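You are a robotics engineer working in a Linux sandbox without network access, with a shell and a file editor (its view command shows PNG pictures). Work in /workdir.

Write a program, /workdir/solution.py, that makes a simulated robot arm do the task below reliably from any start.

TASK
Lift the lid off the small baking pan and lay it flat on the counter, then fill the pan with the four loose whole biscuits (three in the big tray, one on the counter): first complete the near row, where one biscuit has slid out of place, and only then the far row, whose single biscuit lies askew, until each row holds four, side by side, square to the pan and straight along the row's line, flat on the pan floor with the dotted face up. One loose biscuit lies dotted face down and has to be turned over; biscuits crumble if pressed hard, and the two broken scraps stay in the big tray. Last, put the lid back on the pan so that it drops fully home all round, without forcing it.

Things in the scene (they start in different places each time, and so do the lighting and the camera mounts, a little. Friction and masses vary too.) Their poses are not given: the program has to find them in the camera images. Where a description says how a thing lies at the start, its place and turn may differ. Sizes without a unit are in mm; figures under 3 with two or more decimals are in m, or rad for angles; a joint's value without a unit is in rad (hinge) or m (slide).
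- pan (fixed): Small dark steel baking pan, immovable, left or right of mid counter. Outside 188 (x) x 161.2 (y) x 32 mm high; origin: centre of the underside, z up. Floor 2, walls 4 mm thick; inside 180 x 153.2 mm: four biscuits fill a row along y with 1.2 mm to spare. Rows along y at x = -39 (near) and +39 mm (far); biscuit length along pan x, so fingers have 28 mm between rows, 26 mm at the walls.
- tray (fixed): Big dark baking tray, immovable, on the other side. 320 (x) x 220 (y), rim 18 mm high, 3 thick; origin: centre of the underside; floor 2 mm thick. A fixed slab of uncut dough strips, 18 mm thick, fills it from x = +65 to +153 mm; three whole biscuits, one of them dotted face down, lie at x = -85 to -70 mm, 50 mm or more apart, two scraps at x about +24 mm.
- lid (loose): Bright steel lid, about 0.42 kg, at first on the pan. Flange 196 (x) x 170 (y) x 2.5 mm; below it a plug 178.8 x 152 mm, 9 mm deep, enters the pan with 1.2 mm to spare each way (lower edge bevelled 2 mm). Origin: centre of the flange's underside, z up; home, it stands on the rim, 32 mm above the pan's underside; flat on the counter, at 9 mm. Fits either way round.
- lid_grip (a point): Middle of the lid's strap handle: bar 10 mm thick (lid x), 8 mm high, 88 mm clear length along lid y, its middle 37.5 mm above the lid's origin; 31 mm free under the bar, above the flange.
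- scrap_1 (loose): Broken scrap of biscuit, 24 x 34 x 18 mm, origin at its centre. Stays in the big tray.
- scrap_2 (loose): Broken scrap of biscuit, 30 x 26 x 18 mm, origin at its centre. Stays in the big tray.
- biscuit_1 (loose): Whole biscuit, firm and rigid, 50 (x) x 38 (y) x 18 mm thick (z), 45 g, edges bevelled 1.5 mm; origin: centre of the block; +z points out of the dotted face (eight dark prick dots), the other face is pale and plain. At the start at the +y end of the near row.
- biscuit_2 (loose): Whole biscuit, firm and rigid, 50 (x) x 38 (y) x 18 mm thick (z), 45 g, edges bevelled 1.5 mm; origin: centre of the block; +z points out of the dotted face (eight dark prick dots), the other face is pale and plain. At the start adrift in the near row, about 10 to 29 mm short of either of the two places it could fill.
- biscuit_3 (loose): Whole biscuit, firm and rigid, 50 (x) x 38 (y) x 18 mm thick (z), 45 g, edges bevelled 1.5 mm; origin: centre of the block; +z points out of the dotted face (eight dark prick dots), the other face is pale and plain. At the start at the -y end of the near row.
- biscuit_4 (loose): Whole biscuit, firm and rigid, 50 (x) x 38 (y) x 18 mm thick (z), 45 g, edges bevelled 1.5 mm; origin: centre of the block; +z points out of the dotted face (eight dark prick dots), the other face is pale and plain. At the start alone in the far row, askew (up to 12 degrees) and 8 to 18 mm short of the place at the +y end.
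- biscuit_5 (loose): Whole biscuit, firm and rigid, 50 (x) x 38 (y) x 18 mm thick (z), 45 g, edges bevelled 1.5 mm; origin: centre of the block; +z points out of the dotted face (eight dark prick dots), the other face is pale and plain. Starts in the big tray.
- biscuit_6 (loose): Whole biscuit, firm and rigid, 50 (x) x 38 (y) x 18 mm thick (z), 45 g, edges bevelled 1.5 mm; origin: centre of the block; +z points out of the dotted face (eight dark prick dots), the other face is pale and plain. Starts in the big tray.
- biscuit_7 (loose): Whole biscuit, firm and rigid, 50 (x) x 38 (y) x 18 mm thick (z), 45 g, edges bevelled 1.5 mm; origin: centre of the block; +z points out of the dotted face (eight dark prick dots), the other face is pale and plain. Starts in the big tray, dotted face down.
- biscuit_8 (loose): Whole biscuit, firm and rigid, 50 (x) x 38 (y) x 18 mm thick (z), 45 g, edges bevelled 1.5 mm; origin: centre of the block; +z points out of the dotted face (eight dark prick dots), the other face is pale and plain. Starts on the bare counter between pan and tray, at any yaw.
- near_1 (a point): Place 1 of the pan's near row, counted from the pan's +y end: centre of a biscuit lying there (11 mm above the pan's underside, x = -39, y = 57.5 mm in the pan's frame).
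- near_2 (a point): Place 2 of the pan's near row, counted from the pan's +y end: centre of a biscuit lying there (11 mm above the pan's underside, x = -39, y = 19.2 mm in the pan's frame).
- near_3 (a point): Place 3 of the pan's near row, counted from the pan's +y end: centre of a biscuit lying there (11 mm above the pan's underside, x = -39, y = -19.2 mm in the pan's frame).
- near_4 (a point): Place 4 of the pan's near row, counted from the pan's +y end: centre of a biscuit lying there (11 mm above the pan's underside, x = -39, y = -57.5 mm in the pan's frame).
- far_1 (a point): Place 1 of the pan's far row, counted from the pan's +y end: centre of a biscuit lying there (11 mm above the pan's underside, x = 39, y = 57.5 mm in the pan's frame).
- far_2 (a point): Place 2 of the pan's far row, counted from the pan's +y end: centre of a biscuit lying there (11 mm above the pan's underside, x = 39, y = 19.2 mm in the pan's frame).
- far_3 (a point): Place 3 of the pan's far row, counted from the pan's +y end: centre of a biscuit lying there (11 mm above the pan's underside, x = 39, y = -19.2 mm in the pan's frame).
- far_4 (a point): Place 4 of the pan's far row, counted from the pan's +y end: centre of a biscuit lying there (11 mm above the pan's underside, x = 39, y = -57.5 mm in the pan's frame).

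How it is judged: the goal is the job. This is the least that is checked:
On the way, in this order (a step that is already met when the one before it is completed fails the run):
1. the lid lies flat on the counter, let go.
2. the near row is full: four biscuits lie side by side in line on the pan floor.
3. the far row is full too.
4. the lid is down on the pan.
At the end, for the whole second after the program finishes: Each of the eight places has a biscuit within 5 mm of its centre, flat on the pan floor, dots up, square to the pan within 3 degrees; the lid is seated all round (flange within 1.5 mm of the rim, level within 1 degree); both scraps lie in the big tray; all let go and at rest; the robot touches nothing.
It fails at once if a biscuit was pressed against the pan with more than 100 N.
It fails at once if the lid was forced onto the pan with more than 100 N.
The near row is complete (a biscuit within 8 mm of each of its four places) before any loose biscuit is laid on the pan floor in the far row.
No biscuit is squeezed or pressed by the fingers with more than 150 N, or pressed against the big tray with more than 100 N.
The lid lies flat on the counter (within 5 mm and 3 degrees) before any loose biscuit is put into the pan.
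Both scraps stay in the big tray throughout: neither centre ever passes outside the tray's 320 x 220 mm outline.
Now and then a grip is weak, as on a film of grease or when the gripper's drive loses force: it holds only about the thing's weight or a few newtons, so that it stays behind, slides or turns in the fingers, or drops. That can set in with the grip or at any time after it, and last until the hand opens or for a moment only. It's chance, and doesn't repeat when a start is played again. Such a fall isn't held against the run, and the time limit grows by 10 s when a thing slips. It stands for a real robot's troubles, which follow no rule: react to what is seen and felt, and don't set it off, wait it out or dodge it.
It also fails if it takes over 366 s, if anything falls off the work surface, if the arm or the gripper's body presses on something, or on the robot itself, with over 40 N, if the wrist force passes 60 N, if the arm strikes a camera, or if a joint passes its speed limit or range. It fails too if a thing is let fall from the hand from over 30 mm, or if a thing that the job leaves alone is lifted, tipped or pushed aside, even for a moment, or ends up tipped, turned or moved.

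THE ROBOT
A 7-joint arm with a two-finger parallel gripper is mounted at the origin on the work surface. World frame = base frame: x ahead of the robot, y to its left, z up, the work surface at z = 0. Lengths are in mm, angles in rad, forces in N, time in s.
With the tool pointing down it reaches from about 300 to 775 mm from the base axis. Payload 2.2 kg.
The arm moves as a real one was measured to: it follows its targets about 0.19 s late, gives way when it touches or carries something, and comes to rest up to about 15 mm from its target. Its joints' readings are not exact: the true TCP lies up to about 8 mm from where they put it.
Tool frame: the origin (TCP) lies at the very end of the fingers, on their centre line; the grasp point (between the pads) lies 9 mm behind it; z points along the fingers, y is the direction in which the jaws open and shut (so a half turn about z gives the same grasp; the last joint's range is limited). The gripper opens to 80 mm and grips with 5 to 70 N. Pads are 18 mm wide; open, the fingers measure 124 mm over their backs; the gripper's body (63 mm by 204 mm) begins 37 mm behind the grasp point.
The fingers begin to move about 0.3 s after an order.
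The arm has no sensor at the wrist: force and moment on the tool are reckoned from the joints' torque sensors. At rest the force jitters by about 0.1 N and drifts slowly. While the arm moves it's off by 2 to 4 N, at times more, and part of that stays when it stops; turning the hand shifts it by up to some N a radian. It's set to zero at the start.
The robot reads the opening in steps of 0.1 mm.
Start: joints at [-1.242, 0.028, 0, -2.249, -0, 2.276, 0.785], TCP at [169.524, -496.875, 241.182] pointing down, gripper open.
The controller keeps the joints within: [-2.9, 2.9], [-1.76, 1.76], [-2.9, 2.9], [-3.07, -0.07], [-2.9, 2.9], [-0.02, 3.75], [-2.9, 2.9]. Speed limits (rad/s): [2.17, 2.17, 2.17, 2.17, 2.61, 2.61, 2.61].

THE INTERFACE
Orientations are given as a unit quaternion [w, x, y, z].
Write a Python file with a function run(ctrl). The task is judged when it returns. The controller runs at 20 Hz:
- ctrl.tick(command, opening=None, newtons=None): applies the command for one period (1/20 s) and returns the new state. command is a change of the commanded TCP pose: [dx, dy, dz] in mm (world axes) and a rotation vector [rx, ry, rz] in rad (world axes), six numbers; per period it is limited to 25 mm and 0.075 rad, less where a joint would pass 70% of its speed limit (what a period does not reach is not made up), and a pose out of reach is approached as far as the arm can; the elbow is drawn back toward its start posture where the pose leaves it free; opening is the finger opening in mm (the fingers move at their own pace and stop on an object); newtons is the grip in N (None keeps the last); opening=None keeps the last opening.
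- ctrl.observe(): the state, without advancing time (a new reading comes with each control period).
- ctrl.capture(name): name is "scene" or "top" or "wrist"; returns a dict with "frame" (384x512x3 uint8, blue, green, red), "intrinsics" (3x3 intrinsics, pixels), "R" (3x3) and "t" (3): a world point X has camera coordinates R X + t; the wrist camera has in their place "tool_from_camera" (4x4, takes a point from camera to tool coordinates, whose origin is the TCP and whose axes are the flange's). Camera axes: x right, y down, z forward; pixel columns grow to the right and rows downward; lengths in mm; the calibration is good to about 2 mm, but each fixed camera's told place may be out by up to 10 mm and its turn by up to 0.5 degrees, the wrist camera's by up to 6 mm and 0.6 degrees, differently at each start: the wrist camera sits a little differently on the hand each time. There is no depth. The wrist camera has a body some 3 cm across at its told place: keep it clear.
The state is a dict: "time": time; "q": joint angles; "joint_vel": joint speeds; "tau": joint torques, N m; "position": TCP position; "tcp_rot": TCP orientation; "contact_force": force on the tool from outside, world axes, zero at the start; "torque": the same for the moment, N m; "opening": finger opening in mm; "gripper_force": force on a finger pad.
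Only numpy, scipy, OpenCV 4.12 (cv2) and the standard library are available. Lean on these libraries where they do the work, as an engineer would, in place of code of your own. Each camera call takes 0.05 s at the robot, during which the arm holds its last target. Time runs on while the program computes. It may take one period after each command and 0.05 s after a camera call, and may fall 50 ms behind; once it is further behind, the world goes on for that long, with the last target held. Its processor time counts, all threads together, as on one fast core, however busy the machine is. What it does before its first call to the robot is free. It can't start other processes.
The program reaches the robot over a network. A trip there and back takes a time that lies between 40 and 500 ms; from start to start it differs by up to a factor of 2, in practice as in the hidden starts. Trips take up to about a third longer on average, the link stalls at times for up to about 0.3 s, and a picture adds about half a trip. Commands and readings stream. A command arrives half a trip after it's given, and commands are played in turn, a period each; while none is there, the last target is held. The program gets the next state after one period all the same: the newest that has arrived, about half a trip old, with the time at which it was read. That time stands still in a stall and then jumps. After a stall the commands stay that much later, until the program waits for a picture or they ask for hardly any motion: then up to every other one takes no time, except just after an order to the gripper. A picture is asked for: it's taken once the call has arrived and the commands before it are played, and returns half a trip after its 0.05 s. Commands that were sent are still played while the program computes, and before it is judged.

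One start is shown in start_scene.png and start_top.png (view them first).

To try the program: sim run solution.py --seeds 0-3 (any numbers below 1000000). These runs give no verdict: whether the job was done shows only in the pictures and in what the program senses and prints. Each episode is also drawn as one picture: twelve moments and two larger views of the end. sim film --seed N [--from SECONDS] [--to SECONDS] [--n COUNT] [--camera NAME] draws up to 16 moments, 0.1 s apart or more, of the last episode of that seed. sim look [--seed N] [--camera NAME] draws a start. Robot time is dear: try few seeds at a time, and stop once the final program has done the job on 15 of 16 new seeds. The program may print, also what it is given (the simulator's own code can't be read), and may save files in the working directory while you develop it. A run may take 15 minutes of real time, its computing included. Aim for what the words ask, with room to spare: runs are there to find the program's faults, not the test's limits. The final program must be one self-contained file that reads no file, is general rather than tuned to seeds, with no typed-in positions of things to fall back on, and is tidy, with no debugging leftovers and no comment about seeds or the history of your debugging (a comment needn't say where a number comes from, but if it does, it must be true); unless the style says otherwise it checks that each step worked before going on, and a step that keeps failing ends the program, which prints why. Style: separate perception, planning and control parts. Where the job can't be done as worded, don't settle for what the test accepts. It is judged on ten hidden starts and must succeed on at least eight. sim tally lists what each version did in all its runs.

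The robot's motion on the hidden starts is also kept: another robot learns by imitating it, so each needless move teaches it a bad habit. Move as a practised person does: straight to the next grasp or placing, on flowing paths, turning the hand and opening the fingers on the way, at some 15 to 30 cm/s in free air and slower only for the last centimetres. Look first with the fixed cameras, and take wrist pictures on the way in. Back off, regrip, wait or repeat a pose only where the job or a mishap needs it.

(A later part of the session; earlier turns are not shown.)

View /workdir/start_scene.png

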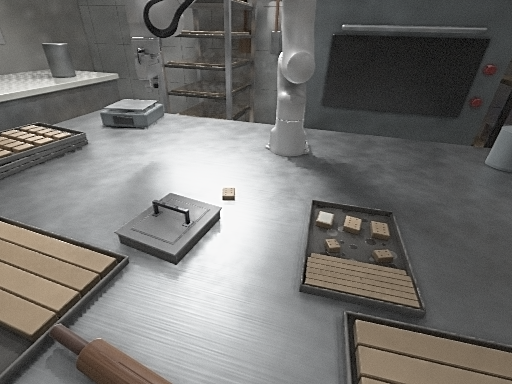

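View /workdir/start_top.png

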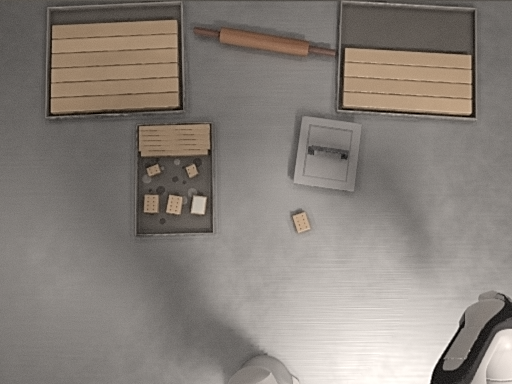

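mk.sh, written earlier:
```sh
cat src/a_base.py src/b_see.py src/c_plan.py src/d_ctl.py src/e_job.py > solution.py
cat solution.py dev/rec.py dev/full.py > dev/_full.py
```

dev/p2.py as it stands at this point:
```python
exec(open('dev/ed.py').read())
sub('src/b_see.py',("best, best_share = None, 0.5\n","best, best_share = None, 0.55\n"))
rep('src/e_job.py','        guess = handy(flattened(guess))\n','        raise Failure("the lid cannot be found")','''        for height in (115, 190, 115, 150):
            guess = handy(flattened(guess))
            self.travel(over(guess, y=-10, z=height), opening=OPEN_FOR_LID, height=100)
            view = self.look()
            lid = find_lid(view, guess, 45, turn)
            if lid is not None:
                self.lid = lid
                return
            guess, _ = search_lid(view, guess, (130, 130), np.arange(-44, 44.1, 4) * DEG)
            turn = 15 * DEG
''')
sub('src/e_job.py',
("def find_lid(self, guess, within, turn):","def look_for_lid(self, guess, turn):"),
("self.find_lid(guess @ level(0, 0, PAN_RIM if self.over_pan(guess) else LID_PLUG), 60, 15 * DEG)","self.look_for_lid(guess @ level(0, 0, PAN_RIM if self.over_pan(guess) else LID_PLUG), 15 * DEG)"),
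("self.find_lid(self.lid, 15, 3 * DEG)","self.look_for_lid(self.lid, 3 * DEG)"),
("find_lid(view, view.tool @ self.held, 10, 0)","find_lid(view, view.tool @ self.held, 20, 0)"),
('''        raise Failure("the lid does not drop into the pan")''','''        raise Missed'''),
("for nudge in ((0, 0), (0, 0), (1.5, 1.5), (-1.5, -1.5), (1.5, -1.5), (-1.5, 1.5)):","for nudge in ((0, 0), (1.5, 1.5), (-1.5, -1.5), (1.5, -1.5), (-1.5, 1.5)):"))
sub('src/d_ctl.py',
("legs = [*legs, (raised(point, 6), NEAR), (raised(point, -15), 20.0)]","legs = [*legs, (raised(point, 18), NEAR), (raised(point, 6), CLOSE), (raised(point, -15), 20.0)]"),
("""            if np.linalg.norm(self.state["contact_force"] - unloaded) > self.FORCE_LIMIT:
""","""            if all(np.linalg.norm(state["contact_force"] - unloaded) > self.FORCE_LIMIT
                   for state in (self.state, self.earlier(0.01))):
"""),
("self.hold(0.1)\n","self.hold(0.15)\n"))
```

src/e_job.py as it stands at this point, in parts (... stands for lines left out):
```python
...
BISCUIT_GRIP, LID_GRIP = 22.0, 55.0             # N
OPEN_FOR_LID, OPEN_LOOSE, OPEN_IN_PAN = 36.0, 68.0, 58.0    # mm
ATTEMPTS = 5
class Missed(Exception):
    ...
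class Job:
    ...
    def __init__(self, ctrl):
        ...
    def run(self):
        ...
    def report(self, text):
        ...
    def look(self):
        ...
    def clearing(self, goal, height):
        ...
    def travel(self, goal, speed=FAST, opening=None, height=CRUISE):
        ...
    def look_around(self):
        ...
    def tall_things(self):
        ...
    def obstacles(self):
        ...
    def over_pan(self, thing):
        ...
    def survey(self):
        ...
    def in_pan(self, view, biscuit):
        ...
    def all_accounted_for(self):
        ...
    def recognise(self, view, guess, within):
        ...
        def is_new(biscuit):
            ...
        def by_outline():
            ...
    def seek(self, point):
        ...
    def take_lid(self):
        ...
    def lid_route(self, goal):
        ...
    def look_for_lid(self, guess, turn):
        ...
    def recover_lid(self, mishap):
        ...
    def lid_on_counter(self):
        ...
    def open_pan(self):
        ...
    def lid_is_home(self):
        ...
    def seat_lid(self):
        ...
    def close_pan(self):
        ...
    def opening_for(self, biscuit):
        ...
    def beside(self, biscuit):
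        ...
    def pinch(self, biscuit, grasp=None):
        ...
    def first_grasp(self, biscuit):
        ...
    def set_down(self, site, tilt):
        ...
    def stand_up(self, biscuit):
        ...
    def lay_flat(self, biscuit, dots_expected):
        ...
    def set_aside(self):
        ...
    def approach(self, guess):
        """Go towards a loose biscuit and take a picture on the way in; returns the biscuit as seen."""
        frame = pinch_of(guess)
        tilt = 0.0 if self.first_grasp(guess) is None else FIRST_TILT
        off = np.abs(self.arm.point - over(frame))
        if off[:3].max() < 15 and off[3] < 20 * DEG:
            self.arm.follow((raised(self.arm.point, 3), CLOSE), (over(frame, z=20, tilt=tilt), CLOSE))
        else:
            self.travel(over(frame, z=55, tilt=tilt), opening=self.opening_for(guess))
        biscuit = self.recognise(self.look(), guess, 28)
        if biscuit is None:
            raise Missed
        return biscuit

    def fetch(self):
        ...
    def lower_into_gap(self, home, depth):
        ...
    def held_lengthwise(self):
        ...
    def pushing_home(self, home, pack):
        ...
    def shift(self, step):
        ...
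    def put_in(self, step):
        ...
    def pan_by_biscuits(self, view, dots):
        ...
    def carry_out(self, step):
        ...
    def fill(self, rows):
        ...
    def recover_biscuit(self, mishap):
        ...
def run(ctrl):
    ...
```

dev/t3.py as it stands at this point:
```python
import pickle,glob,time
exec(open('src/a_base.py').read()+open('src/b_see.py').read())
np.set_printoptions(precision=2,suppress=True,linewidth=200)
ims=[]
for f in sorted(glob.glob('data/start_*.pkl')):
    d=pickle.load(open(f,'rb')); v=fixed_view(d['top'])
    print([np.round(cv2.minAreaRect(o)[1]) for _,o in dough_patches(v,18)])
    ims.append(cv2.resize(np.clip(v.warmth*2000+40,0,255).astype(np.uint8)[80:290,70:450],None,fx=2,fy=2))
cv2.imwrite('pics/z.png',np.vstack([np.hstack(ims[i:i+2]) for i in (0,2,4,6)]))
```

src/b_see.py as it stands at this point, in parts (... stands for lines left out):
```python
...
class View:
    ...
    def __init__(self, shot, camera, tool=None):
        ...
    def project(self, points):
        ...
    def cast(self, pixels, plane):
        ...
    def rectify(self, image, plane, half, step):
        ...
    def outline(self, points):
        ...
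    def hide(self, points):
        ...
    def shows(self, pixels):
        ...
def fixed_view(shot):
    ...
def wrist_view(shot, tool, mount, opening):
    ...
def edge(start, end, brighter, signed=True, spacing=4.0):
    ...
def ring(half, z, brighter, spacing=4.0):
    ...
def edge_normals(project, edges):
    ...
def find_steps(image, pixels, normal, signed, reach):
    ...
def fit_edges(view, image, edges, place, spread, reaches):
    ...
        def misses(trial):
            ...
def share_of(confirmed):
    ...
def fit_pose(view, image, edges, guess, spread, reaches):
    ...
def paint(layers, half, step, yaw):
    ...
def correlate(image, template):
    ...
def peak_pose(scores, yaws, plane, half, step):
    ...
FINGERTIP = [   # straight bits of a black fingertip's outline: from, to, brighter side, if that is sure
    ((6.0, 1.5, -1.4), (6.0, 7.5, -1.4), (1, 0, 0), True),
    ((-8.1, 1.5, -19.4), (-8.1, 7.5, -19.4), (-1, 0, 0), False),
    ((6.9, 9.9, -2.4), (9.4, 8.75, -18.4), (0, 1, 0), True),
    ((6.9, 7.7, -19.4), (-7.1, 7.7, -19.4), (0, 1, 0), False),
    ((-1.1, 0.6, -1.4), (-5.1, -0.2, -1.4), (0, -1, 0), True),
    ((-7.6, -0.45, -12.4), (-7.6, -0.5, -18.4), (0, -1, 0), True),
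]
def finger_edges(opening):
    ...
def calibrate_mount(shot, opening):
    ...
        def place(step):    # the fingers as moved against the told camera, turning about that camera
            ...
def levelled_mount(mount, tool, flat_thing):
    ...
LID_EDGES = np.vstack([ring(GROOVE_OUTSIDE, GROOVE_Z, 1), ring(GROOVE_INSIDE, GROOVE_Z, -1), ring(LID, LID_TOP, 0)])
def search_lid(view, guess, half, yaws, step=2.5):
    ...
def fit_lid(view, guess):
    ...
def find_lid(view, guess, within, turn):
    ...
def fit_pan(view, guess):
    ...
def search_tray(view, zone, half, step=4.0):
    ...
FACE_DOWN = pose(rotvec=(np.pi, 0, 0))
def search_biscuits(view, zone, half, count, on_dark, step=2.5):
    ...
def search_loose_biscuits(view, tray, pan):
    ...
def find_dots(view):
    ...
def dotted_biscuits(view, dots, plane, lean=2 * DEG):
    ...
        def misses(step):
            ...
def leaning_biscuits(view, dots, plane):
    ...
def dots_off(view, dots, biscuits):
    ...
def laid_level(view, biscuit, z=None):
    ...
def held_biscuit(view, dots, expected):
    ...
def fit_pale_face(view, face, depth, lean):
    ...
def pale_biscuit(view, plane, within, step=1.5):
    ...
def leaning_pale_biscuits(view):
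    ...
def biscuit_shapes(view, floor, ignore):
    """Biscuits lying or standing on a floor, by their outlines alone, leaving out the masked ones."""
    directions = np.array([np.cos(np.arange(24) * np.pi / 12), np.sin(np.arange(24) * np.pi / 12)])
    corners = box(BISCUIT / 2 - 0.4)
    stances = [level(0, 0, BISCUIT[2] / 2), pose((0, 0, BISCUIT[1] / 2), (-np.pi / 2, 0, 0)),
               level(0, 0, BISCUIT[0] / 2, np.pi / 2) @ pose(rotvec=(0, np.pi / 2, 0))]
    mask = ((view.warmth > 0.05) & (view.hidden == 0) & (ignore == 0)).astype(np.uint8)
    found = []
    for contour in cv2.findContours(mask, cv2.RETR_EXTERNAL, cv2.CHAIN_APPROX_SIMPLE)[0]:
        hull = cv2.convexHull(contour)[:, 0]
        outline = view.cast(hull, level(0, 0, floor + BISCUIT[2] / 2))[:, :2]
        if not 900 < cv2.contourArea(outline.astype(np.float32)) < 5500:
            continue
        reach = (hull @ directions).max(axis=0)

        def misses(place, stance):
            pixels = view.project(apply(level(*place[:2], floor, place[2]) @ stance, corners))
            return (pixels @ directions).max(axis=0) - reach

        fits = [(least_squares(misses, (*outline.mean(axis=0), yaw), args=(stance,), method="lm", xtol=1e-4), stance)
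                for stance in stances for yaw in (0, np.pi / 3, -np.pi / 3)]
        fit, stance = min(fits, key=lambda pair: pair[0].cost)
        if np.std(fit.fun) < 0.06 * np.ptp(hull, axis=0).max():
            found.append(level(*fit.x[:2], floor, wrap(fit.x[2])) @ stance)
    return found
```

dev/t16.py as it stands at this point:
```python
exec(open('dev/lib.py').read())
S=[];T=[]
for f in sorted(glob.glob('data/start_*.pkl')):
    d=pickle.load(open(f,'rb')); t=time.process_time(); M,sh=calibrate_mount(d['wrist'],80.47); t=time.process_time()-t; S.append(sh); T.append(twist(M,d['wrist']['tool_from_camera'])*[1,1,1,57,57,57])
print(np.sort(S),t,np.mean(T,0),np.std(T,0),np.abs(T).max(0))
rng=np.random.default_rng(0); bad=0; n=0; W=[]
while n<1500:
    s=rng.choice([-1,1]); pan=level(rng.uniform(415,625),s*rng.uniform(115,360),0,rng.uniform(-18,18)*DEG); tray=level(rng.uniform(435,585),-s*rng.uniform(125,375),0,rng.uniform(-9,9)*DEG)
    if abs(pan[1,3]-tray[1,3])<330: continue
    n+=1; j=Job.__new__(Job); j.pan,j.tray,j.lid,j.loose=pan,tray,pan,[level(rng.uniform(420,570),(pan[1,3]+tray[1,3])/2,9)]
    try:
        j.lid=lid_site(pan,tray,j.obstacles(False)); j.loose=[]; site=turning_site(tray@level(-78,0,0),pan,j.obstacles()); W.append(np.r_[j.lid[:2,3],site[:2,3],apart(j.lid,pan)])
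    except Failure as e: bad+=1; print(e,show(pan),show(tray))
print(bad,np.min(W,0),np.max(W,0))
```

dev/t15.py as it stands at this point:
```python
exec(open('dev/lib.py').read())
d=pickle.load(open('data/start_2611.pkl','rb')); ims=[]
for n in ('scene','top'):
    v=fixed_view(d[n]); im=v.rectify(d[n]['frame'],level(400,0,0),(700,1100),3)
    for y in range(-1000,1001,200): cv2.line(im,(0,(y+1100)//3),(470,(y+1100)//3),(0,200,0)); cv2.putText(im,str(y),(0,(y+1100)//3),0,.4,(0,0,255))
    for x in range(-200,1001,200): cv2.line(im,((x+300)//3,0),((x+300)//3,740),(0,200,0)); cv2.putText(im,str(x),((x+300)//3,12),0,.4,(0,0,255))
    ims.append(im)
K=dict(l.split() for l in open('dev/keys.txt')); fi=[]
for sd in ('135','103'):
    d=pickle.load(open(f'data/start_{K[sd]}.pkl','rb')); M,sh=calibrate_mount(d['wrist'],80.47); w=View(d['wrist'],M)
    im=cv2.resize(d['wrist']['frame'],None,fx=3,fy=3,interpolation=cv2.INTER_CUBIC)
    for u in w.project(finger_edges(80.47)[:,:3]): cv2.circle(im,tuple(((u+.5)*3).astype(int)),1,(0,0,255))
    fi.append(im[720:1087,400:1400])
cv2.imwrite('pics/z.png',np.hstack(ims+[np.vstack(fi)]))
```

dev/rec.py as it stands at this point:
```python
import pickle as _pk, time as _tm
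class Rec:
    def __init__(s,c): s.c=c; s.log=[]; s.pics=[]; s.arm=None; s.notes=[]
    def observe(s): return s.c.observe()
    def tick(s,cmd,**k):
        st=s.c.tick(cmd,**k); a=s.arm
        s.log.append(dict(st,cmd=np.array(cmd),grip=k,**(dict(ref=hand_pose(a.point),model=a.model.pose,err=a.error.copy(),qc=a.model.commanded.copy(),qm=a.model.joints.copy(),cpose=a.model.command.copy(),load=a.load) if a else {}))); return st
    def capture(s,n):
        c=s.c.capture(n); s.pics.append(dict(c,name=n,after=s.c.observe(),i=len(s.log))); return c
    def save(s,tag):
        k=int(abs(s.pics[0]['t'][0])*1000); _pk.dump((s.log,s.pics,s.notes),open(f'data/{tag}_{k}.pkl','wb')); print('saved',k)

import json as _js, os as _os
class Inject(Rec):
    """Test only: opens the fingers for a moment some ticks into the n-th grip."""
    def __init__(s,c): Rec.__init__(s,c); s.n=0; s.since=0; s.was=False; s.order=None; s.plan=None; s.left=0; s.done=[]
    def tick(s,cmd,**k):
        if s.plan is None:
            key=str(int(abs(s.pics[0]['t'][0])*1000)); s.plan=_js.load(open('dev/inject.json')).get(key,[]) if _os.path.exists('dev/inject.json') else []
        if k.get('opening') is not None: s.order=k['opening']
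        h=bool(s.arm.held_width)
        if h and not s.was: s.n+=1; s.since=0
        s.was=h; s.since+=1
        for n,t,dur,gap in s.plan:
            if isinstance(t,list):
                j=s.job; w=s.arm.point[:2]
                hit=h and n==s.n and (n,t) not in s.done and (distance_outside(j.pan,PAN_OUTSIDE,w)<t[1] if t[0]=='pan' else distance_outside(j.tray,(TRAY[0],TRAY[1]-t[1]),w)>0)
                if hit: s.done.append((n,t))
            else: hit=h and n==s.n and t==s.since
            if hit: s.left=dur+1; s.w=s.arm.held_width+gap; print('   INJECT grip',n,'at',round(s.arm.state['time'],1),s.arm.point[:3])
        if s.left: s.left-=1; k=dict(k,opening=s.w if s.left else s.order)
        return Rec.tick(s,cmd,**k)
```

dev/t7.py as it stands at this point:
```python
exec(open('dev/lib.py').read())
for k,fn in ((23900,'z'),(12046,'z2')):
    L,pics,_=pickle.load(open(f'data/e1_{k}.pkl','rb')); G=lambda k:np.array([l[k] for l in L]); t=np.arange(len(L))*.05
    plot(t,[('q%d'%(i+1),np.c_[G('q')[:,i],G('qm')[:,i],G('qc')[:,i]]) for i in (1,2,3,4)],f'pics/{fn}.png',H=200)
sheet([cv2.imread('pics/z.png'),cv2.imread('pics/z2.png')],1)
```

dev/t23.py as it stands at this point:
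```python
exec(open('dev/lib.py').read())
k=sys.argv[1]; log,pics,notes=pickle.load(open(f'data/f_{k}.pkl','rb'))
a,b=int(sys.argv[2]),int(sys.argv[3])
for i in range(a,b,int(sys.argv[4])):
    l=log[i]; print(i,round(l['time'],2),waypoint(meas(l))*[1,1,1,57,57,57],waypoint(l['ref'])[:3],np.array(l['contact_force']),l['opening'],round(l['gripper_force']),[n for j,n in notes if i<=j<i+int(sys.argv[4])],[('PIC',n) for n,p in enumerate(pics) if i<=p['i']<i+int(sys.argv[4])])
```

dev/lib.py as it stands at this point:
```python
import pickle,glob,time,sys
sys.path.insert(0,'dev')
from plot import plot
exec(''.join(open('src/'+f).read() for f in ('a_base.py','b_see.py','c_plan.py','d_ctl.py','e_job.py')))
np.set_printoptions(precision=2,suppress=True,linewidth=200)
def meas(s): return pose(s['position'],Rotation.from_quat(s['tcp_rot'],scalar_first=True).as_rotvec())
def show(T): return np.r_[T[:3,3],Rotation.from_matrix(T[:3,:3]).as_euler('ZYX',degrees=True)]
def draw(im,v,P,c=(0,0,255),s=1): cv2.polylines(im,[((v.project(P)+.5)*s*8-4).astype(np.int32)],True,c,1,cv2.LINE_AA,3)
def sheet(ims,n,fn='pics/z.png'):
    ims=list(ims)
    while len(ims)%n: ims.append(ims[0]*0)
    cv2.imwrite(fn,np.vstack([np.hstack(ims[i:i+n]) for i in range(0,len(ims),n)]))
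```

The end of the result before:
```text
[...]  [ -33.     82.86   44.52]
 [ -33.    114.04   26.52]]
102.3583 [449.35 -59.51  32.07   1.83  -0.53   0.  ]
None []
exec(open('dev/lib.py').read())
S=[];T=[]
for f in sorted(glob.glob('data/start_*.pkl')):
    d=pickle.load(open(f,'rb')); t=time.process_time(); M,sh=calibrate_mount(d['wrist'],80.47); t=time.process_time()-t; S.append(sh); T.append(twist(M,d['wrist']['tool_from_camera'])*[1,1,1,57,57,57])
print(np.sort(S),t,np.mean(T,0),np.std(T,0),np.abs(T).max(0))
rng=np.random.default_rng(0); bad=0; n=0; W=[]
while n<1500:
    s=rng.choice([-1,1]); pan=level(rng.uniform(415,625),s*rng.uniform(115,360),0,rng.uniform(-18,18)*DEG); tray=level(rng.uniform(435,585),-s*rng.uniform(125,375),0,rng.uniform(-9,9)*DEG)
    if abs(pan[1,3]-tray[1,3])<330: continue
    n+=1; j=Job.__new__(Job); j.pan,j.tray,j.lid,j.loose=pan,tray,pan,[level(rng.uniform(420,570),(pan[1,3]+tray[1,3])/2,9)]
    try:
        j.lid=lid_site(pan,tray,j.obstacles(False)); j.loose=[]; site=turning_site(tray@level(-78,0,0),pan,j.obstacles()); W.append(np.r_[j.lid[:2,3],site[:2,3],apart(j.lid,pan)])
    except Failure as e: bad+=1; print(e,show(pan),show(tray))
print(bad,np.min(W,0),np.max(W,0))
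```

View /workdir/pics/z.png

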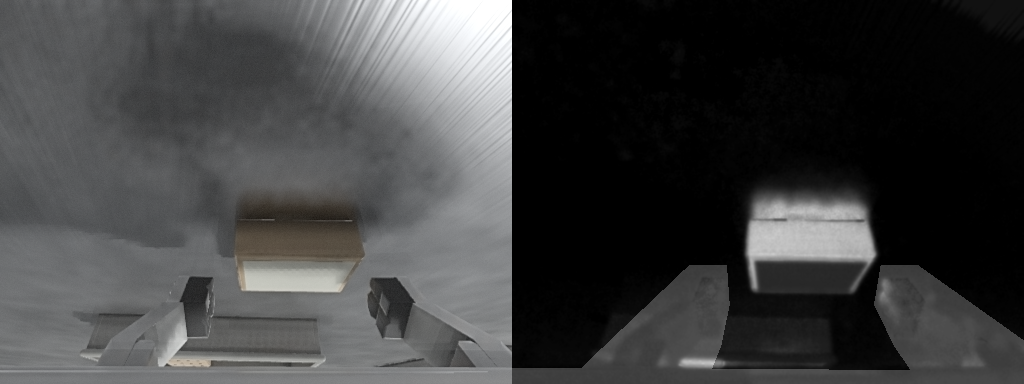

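```bash
cd /workdir && python3 - <<'E'
exec(open('dev/ed.py').read())
sub('src/e_job.py',("""        tilt = 0.0 if self.first_grasp(guess) is None else FIRST_TILT
        off =""","        off ="),("(over(frame, z=20, tilt=tilt), CLOSE))\n        else:\n","(over(frame, z=20), CLOSE))\n        else:\n            tilt = 0.0 if self.first_grasp(guess) is None else FIRST_TILT\n"))
sub('src/b_see.py',("stances = [level(0, 0, BISCUIT[2] / 2), pose(","stances = [level(0, 0, BISCUIT[2] / 2) @ FACE_DOWN, pose("),('"""Biscuits lying or standing on a floor, by','"""Biscuits standing or lying dots down on a floor, by'))
sub('dev/t16.py',("j.obstacles(False)","j.obstacles()"),("W.append(","j.packed=[]; assert j.first_grasp(site@level(0,0,9)@FACE_DOWN) is not None, show(site); assert j.first_grasp(tray@level(-78,rng.uniform(-85,85),11,rng.uniform(-.5,.5))@FACE_DOWN) is not None,(show(pan),show(tray)); W.append("))
import json
K=dict(l.split() for l in open('dev/keys.txt'))
json.dump({K['110']:[[3,['pan',66],4,8],[9,['pan',40],4,8]], K['111']:[[3,['pan',30],4,8],[6,['pan',10],4,8],[9,30,4,8]]},open('dev/inject.json','w'))
E
python3 dev/t16.py | tail -8
```

```text
[0.77 0.83 0.84 0.84 0.84 0.86 0.87 0.87 0.87 0.88 0.88 0.88 0.88 0.88 0.88 0.88 0.88 0.88 0.88 0.89 0.89 0.9  0.9  0.9  0.9  0.91 0.91 0.91 0.91 0.91 0.91 0.92 0.92 0.93 0.93 0.93 0.93 0.94 0.94
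 0.94 0.95 0.95 0.97 0.97 0.98 0.98 0.99 0.99] 0.10119651099999949 [ 0.79  0.02  0.47 -0.03 -0.39 -0.  ] [2.6  2.52 2.45 0.38 0.31 0.39] [5.21 5.4  5.06 0.98 1.15 0.94]
0 [ 200.   -570.    190.   -500.    205.01] [580.   570.   590.   460.   249.06]
```

```bash
cd /workdir && sh dev/mk.sh; sim run dev/_full.py --seeds 110,111 2>&1| cut -c1-260
```

```text
seed 110: ran (162.64 s, 1.62 s of it while the program computed)
  peaks (forces smoothed over 0.04 s; joint_speed as a share of its limit): {'wrist_N': 12.46, 'joint_speed': 0.53}
  printed:
      10.1 s  the lid lies on the counter
       12.5 pan [635.73 151.24   4.16   6.86] (-39.1 57.4 11.0 0.0) (-39.9 2.6 11.0 0.6) (-39.1 -57.5 11.0 -0.1) (37.5 47.5 11.0 -0.7)
       18.0 pan [635.67 151.28   4.23   6.87] (-39.1 57.6 11.0 -0.0) (-39.3 19.6 11.0 -0.1) (-39.1 -57.4 11.0 -0.0) (37.5 47.5 11.0 -0.7)
       seen [515.49 -12.24  12.67  18.21  -0.22  -0.05] guess off [-0.3   0.06  0.38]
       INJECT grip 3 at 22.4 [524.25   2.38  66.4 ]
      23.6 s  biscuit: dropped, looking for it again
       25.3 pan [635.66 151.21   4.23   6.88] (-39.0 57.6 11.0 0.0) (-39.3 19.6 11.0 -0.0) (-39.1 -57.4 11.0 0.2) (37.5 47.5 11.0 -0.7)
       sought [566.19  32.9   23.23  25.87   0.   -90.  ]
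       seen [566.22  38.54  23.23  21.26   0.   -90.  ] guess off [0.03 5.64 0.  ]
       GRASP [0. 0. 7. 0. 0. 0.] [566.22  38.54  23.23  21.26   0.   -90.  ]
      31.4 s  biscuit: dropped, looking for it again
       sought [566.23  38.96  23.23  22.84   0.   -90.  ]
       seen [566.59  40.35  23.23  17.81   0.   -90.  ] guess off [0.36 1.39 0.  ]
       GRASP [0. 0. 7. 0. 0. 0.] [566.59  40.35  23.23  17.81   0.   -90.  ]
       down [510.75 -19.44  22.93   0.08  -0.02 -89.99]
       seen [510.41 -17.36  23.23   1.28   0.   -90.  ] guess off [-0.35  2.08  0.3 ]
       down [510.91 -12.59   6.49   1.45  -0.05  -0.13]
       seen [ 514.8   -10.04   11.28    0.82   -0.   -180.  ] guess off [3.89 2.56 4.79]
       down [510.38 -13.64  13.15   0.21  -0.18 -90.12]
       down [514.98  -0.72   8.85  -0.19  -0.05   0.47]
       seen [518.38   2.83  12.68  -1.19   0.21  -0.49] guess off [3.4  3.55 3.83]
       INJECT grip 9 at 70.7 [537.32  32.12  70.71]
      72.0 s  biscuit: dropped, looking for it again
       73.8 pan [635.71 151.24   4.22   6.89] (-39.0 57.6 11.0 -0.0) (-39.4 19.6 11.0 -0.2) (-66.9 -55.1 40.6 -7.2) (-39.1 -57.4 11.0 0.2) (37.5 47.5 11.0 -0.7)
       GRASP [ 0.    0.   -3.22  0.    0.    0.  ] [575.88  88.55  44.78  -0.3   14.93 -21.26]
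      78.1 s  the biscuit has turned in the fingers, setting it down
       down [510.51 -17.66  16.39   5.86  13.97   1.39]
       seen [509.66 -14.76  12.76   4.19   0.07  -0.05] guess off [-0.85  2.9  -3.63]
       gap True [-0.11  0.16  0.35  0.01  0.    0.02] held [  0.02   0.02  -4.57  89.89  -0.   179.8 ]
       91.2 pan [635.6  151.1    4.16   6.85] (-39.1 57.7 11.0 -0.0) (-39.3 19.7 11.0 0.1) (-38.8 -19.1 11.0 0.1) (-39.1 -57.3 11.0 0.0) (37.5 47.6 11.0 -0.8)
      91.2 s  the near row is full, each biscuit within 0.6 mm of its place
       97.2 pan [635.75 151.16   4.23   6.87] (-39.0 57.7 11.0 0.0) (-39.3 19.7 11.0 -0.1) (-38.8 -19.0 11.0 0.0) (-39.1 -57.3 11.0 0.3) (37.7 57.6 11.0 -0.0)
       seen [ 476.05 -155.3    14.65  173.2    -0.3    -0.02] guess off [-4.24  2.    0.36]
       108.4 pan [635.75 151.29   4.2    6.85] (-39.1 57.6 11.0 0.0) (-39.4 19.6 11.0 -0.1) (-38.8 -19.1 11.0 0.2) (-39.1 -57.4 11.0 -0.1) (37.7 57.6 11.0 -0.0) (39.2 -57.6 11.0 0.1)
       seen [ 465.09 -293.91   15.12    2.63    1.03   -0.48] guess off [-5.21 -1.61  0.83]
       121.2 pan [635.75 151.24   4.19   6.9 ] (-39.0 57.7 11.0 -0.1) (-39.4 19.7 11.0 -0.1) (-38.8 -19.1 11.0 0.0) (-39.1 -57.3 11.0 -0.1) (37.8 57.6 11.0 0.1) (38.9 19.2 11.0 0.1) (39.2 -57.6 11.0 0.3)
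       seen [ 475.42 -216.52   14.53   -7.09    0.    179.99] guess off [-2.37  0.78  0.24]
       down [510.31 -14.14  16.95   0.18  -0.2  -90.16]
       down [514.95  -3.86   8.6   -0.55  -0.04   0.47]
       seen [518.28  -0.19  12.94  -1.69   0.14  -0.21] guess off [3.33 3.67 4.34]
       gap True [ 0.41  0.3   0.75  0.04  0.03 -0.06] held [ -0.18   0.04  -4.44  90.03   0.02 179.65]
       150.2 pan [635.73 151.15   4.18   6.83] (-39.1 57.7 11.0 -0.0) (-39.4 19.6 11.0 0.1) (-38.7 -19.1 11.0 -0.2) (-39.1 -57.3 11.0 0.2) (37.7 57.6 11.0 0.1) (38.9 19.3 11.0 0.2) (39.8 -19.3 11.0 0.3) (39.3 -57.6 11.0 0.3)
     150.2 s  the far row is full, each biscuit within 1.3 mm of its place
       gap True [ 0.6   0.71  0.46 -0.03 -0.04 -0.06] held [   1.25    0.09   27.96   89.84    0.06 -179.87]
       seat [ 0.66  0.06 32.16 -0.12 -0.02 -0.09]
     160.8 s  the lid is home
    saved 21576
seed 111: ran (148.58 s, 1.07 s of it while the program computed)
  peaks (forces smoothed over 0.04 s; joint_speed as a share of its limit): {'wrist_N': 11.46, 'joint_speed': 0.65}
  printed:
      10.0 s  the lid lies on the counter
       12.3 pan [ 450.58 -313.85    3.76   16.14] (-39.2 57.4 11.0 -0.0) (-39.6 -1.6 11.0 2.1) (-38.9 -57.5 11.0 0.1) (36.6 47.7 11.0 8.4)
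       17.8 pan [ 450.47 -313.78    3.82   16.13] (-39.1 57.4 11.0 0.0) (-39.0 -19.6 11.0 0.1) (-38.9 -57.7 11.0 0.0) (36.5 47.7 11.0 8.6)
       seen [452.16 -93.52  12.3   21.89  -0.27   0.31] guess off [2.18 1.78 0.03]
       INJECT grip 3 at 22.9 [ 427.79 -210.87   71.82]
      24.1 s  biscuit: dropped, looking for it again
       25.8 pan [ 450.22 -313.78    3.44   16.12] (-38.6 56.4 11.0 0.1) (-39.0 -19.9 11.0 -0.4) (-39.0 -57.7 11.0 0.2) (36.6 47.7 11.0 8.5)
       sought [ 430.52 -309.76   23.2  -166.81   -0.09 -134.6 ]
      30.6 s  biscuit: dropped, looking for it again
       32.4 pan [ 451.09 -312.91    3.78   16.26] (-38.6 56.5 11.0 0.1) (-39.1 -19.8 11.0 -0.2) (-39.0 -57.7 11.0 0.2) (36.6 47.7 11.0 8.5)
       sought [ 430.87 -306.74   13.71   13.03   -0.   -180.  ]
       down [ 470.83  -80.32   11.38   14.98   -0.01 -179.99]
       seen [ 474.76  -94.89   11.15   15.03   -0.   -179.99] guess off [  3.92 -14.57  -0.23]
       down [469.24 -73.85  10.84  15.18  -0.16 -89.93]
       down [469.98 -63.3    9.14  12.39  -0.19   0.88]
       seen [473.32 -59.13  12.49  11.99  -0.49   0.38] guess off [3.34 4.17 3.35]
       gap True [ 0.27  0.2   0.4  -0.01  0.   -0.01] held [   0.2    -0.17   -5.15   89.79    0.1  -179.76]
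       68.7 pan [ 450.44 -313.85    3.73   16.17] (-38.6 56.6 11.0 0.0) (-38.4 18.5 11.0 0.1) (-39.0 -19.6 11.0 -0.0) (-39.0 -57.6 11.0 -0.0) (36.6 47.7 11.0 8.4)
      68.7 s  the near row is full, each biscuit within 1.0 mm of its place
       74.6 pan [ 450.48 -313.85    3.86   16.19] (-38.6 56.5 11.0 0.0) (-38.4 18.4 11.0 0.1) (-39.0 -19.7 11.0 -0.0) (-39.0 -57.7 11.0 0.2) (36.8 57.5 11.0 -0.1)
       seen [476.4  220.78  14.56  17.37  -0.94   0.45] guess off [0.17 7.46 0.29]
       87.3 pan [ 450.51 -313.81    3.86   16.16] (-38.6 56.5 11.0 0.1) (-38.4 18.4 11.0 -0.1) (-39.1 -19.7 11.0 0.2) (-39.0 -57.7 11.0 0.3) (36.8 57.5 11.0 -0.0) (39.5 -57.5 11.0 -0.2)
       93.0 pan [ 450.47 -313.87    3.89   16.16] (-38.6 56.5 11.0 0.0) (-38.4 18.4 11.0 0.1) (-39.0 -19.6 11.0 0.2) (-39.0 -57.6 11.0 -0.2) (37.5 57.6 11.0 0.0) (39.5 -57.5 11.0 -0.2)
       seen [479.82 296.    14.78 171.95   1.3   -1.12] guess off [1.21 7.56 0.5 ]
       106.1 pan [ 450.99 -313.1     3.87   16.22] (-38.6 56.5 11.0 -0.0) (-38.4 18.4 11.0 0.1) (-39.1 -19.7 11.0 0.1) (-39.0 -57.7 11.0 0.1) (37.5 57.5 11.0 -0.2) (40.3 19.4 11.0 -0.2) (39.5 -57.5 11.0 -0.1)
       seen [ 479.84  161.56   14.71  -15.16   -0.   -180.  ] guess off [1.6  5.71 0.44]
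       down [469.14 -33.41  18.07  15.27  -0.16 -90.28]
       down [ 470.6   -20.98    8.04 -166.16    0.11   -1.27]
       seen [473.81 -16.12  12.44  13.26  -0.63   0.4 ] guess off [3.2  4.85 4.41]
       gap True [ 0.07  0.27  0.44 -0.03  0.04  0.  ] held [   0.31   -0.21   -5.22   89.57    0.1  -179.73]
       136.1 pan [ 450.47 -313.77    3.87   16.16] (-38.6 56.5 11.0 0.1) (-38.4 18.4 11.0 0.1) (-39.0 -19.6 11.0 0.2) (-39.0 -57.7 11.0 0.3) (37.4 57.5 11.0 -0.3) (40.3 19.4 11.0 -0.2) (39.5 -19.0 11.0 -0.4) (39.5 -57.5 11.0 0.0)
     136.1 s  the far row is full, each biscuit within 1.6 mm of its place
       gap True [ 0.41  0.51  0.66  0.01 -0.02 -0.01] held [ -0.93   0.04  27.59  89.82   0.19 179.92]
       seat [ 0.26  0.28 31.85  0.03 -0.01  0.03]
     146.6 s  the lid is home
    saved 2614
seed 110 drawn, picture: /workdir/pics/film_81_110.png
seed 111 drawn, picture: /workdir/pics/film_81_111.png
2 run
```

```bash
cd /workdir && python3 - <<'E'
exec(open('dev/lib.py').read())
for k in (2614,25211,21576,20586,7233,34803,18160):
    log,pics,notes=pickle.load(open(f'data/f_{k}.pkl','rb')); out=[]
    for j,(i,n) in enumerate(notes):
        if n=='shift':
            e=[i2 for i2,n2 in notes[j:] if n2=='survey'][0]
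            g=[x for x in range(i-5,e) if log[x]['load']>0][0]
            f=lambda a,b:show(inverse(log[a]['ref'])@meas(log[b]))[[1,3,5]]
            out.append(f"{f(g-1,g)}>{f(e-2,e+3)} F{(meas(log[e])[:3,:3].T@(np.array(log[e]['contact_force'])-log[g]['contact_force']))[:2]}")
    print(k,*out,sep='\n   ')
    mount,_=calibrate_mount(pics[1],80.0); print('   mount',twist(mount,pics[1]['tool_from_camera'])*[1,1,1,57,57,57])
log,pics,notes=pickle.load(open(f'data/f_2614.pkl','rb'))
cv2.imwrite('pics/z.png',cv2.resize([p for p in pics if p['after']['time']>135.5][0]['frame'],None,fx=2,fy=2))
E
```

View /workdir/pics/z.png

```text
2614
   [0.54 0.03 0.04]>[ 0.9  -0.05  0.18] F[ 0.51 -0.94]
   [ 0.6   0.06 -0.02]>[-0.14  0.1  -0.02] F[-1.87 -0.79]
   [0.59 0.01 0.04]>[ 0.47  0.15 -0.07] F[-1.75  0.8 ]
   mount [ 1.64 -1.39  1.86 -0.38 -0.06  0.18]
25211
   [0.27 0.05 0.04]>[ 0.29 -0.06  0.13] F[1.55 1.61]
   [0.12 0.1  0.01]>[ 0.07  0.08 -0.01] F[-1.57  0.24]
   mount [-0.61 -5.22  2.57 -0.36 -0.6   0.28]
21576
   [ 0.31  0.02 -0.02]>[0.15 0.05 0.04] F[0.81 0.69]
   [ 0.2   0.07 -0.04]>[-0.44  0.09  0.09] F[-3.84  0.12]
   mount [ 3.75 -0.22  5.02 -0.1  -0.63 -0.12]
20586
   [ 0.71  0.02 -0.04]>[ 0.73 -0.09 -0.17] F[4.13 0.61]
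   [ 0.54  0.06 -0.05]>[ 0.71  0.05 -0.05] F[-1.23 -0.72]
   [ 0.63  0.06 -0.07]>[0.5  0.04 0.  ] F[-2.68 -0.51]
   mount [-0.27 -0.53  3.16 -0.07 -0.36  0.21]
7233
   [ 0.54  0.05 -0.  ]>[ 0.84 -0.02 -0.13] F[-2.97  0.09]
   [0.48 0.02 0.02]>[-0.03  0.04 -0.01] F[-4.19  1.23]
   [ 0.33  0.09 -0.02]>[0.04 0.05 0.02] F[-2.39  0.89]
   mount [2.24 2.29 2.29 0.22 0.19 0.02]
34803
   [ 0.88  0.02 -0.03]>[-0.06 -0.06 -0.11] F[ 3.93 -0.75]
   [ 0.61  0.06 -0.03]>[0.72 0.09 0.02] F[-1.5   0.87]
   mount [-0.59 -5.17  2.19  0.31 -0.69 -0.51]
18160
   [0.54 0.05 0.01]>[ 0.9  -0.08  0.08] F[ 2.72 -0.39]
   [ 0.51  0.1  -0.  ]>[ 0.07  0.06 -0.07] F[-3.2  -1.96]
   mount [ 0.31 -0.51 -1.68  0.08  0.03  0.58]
```

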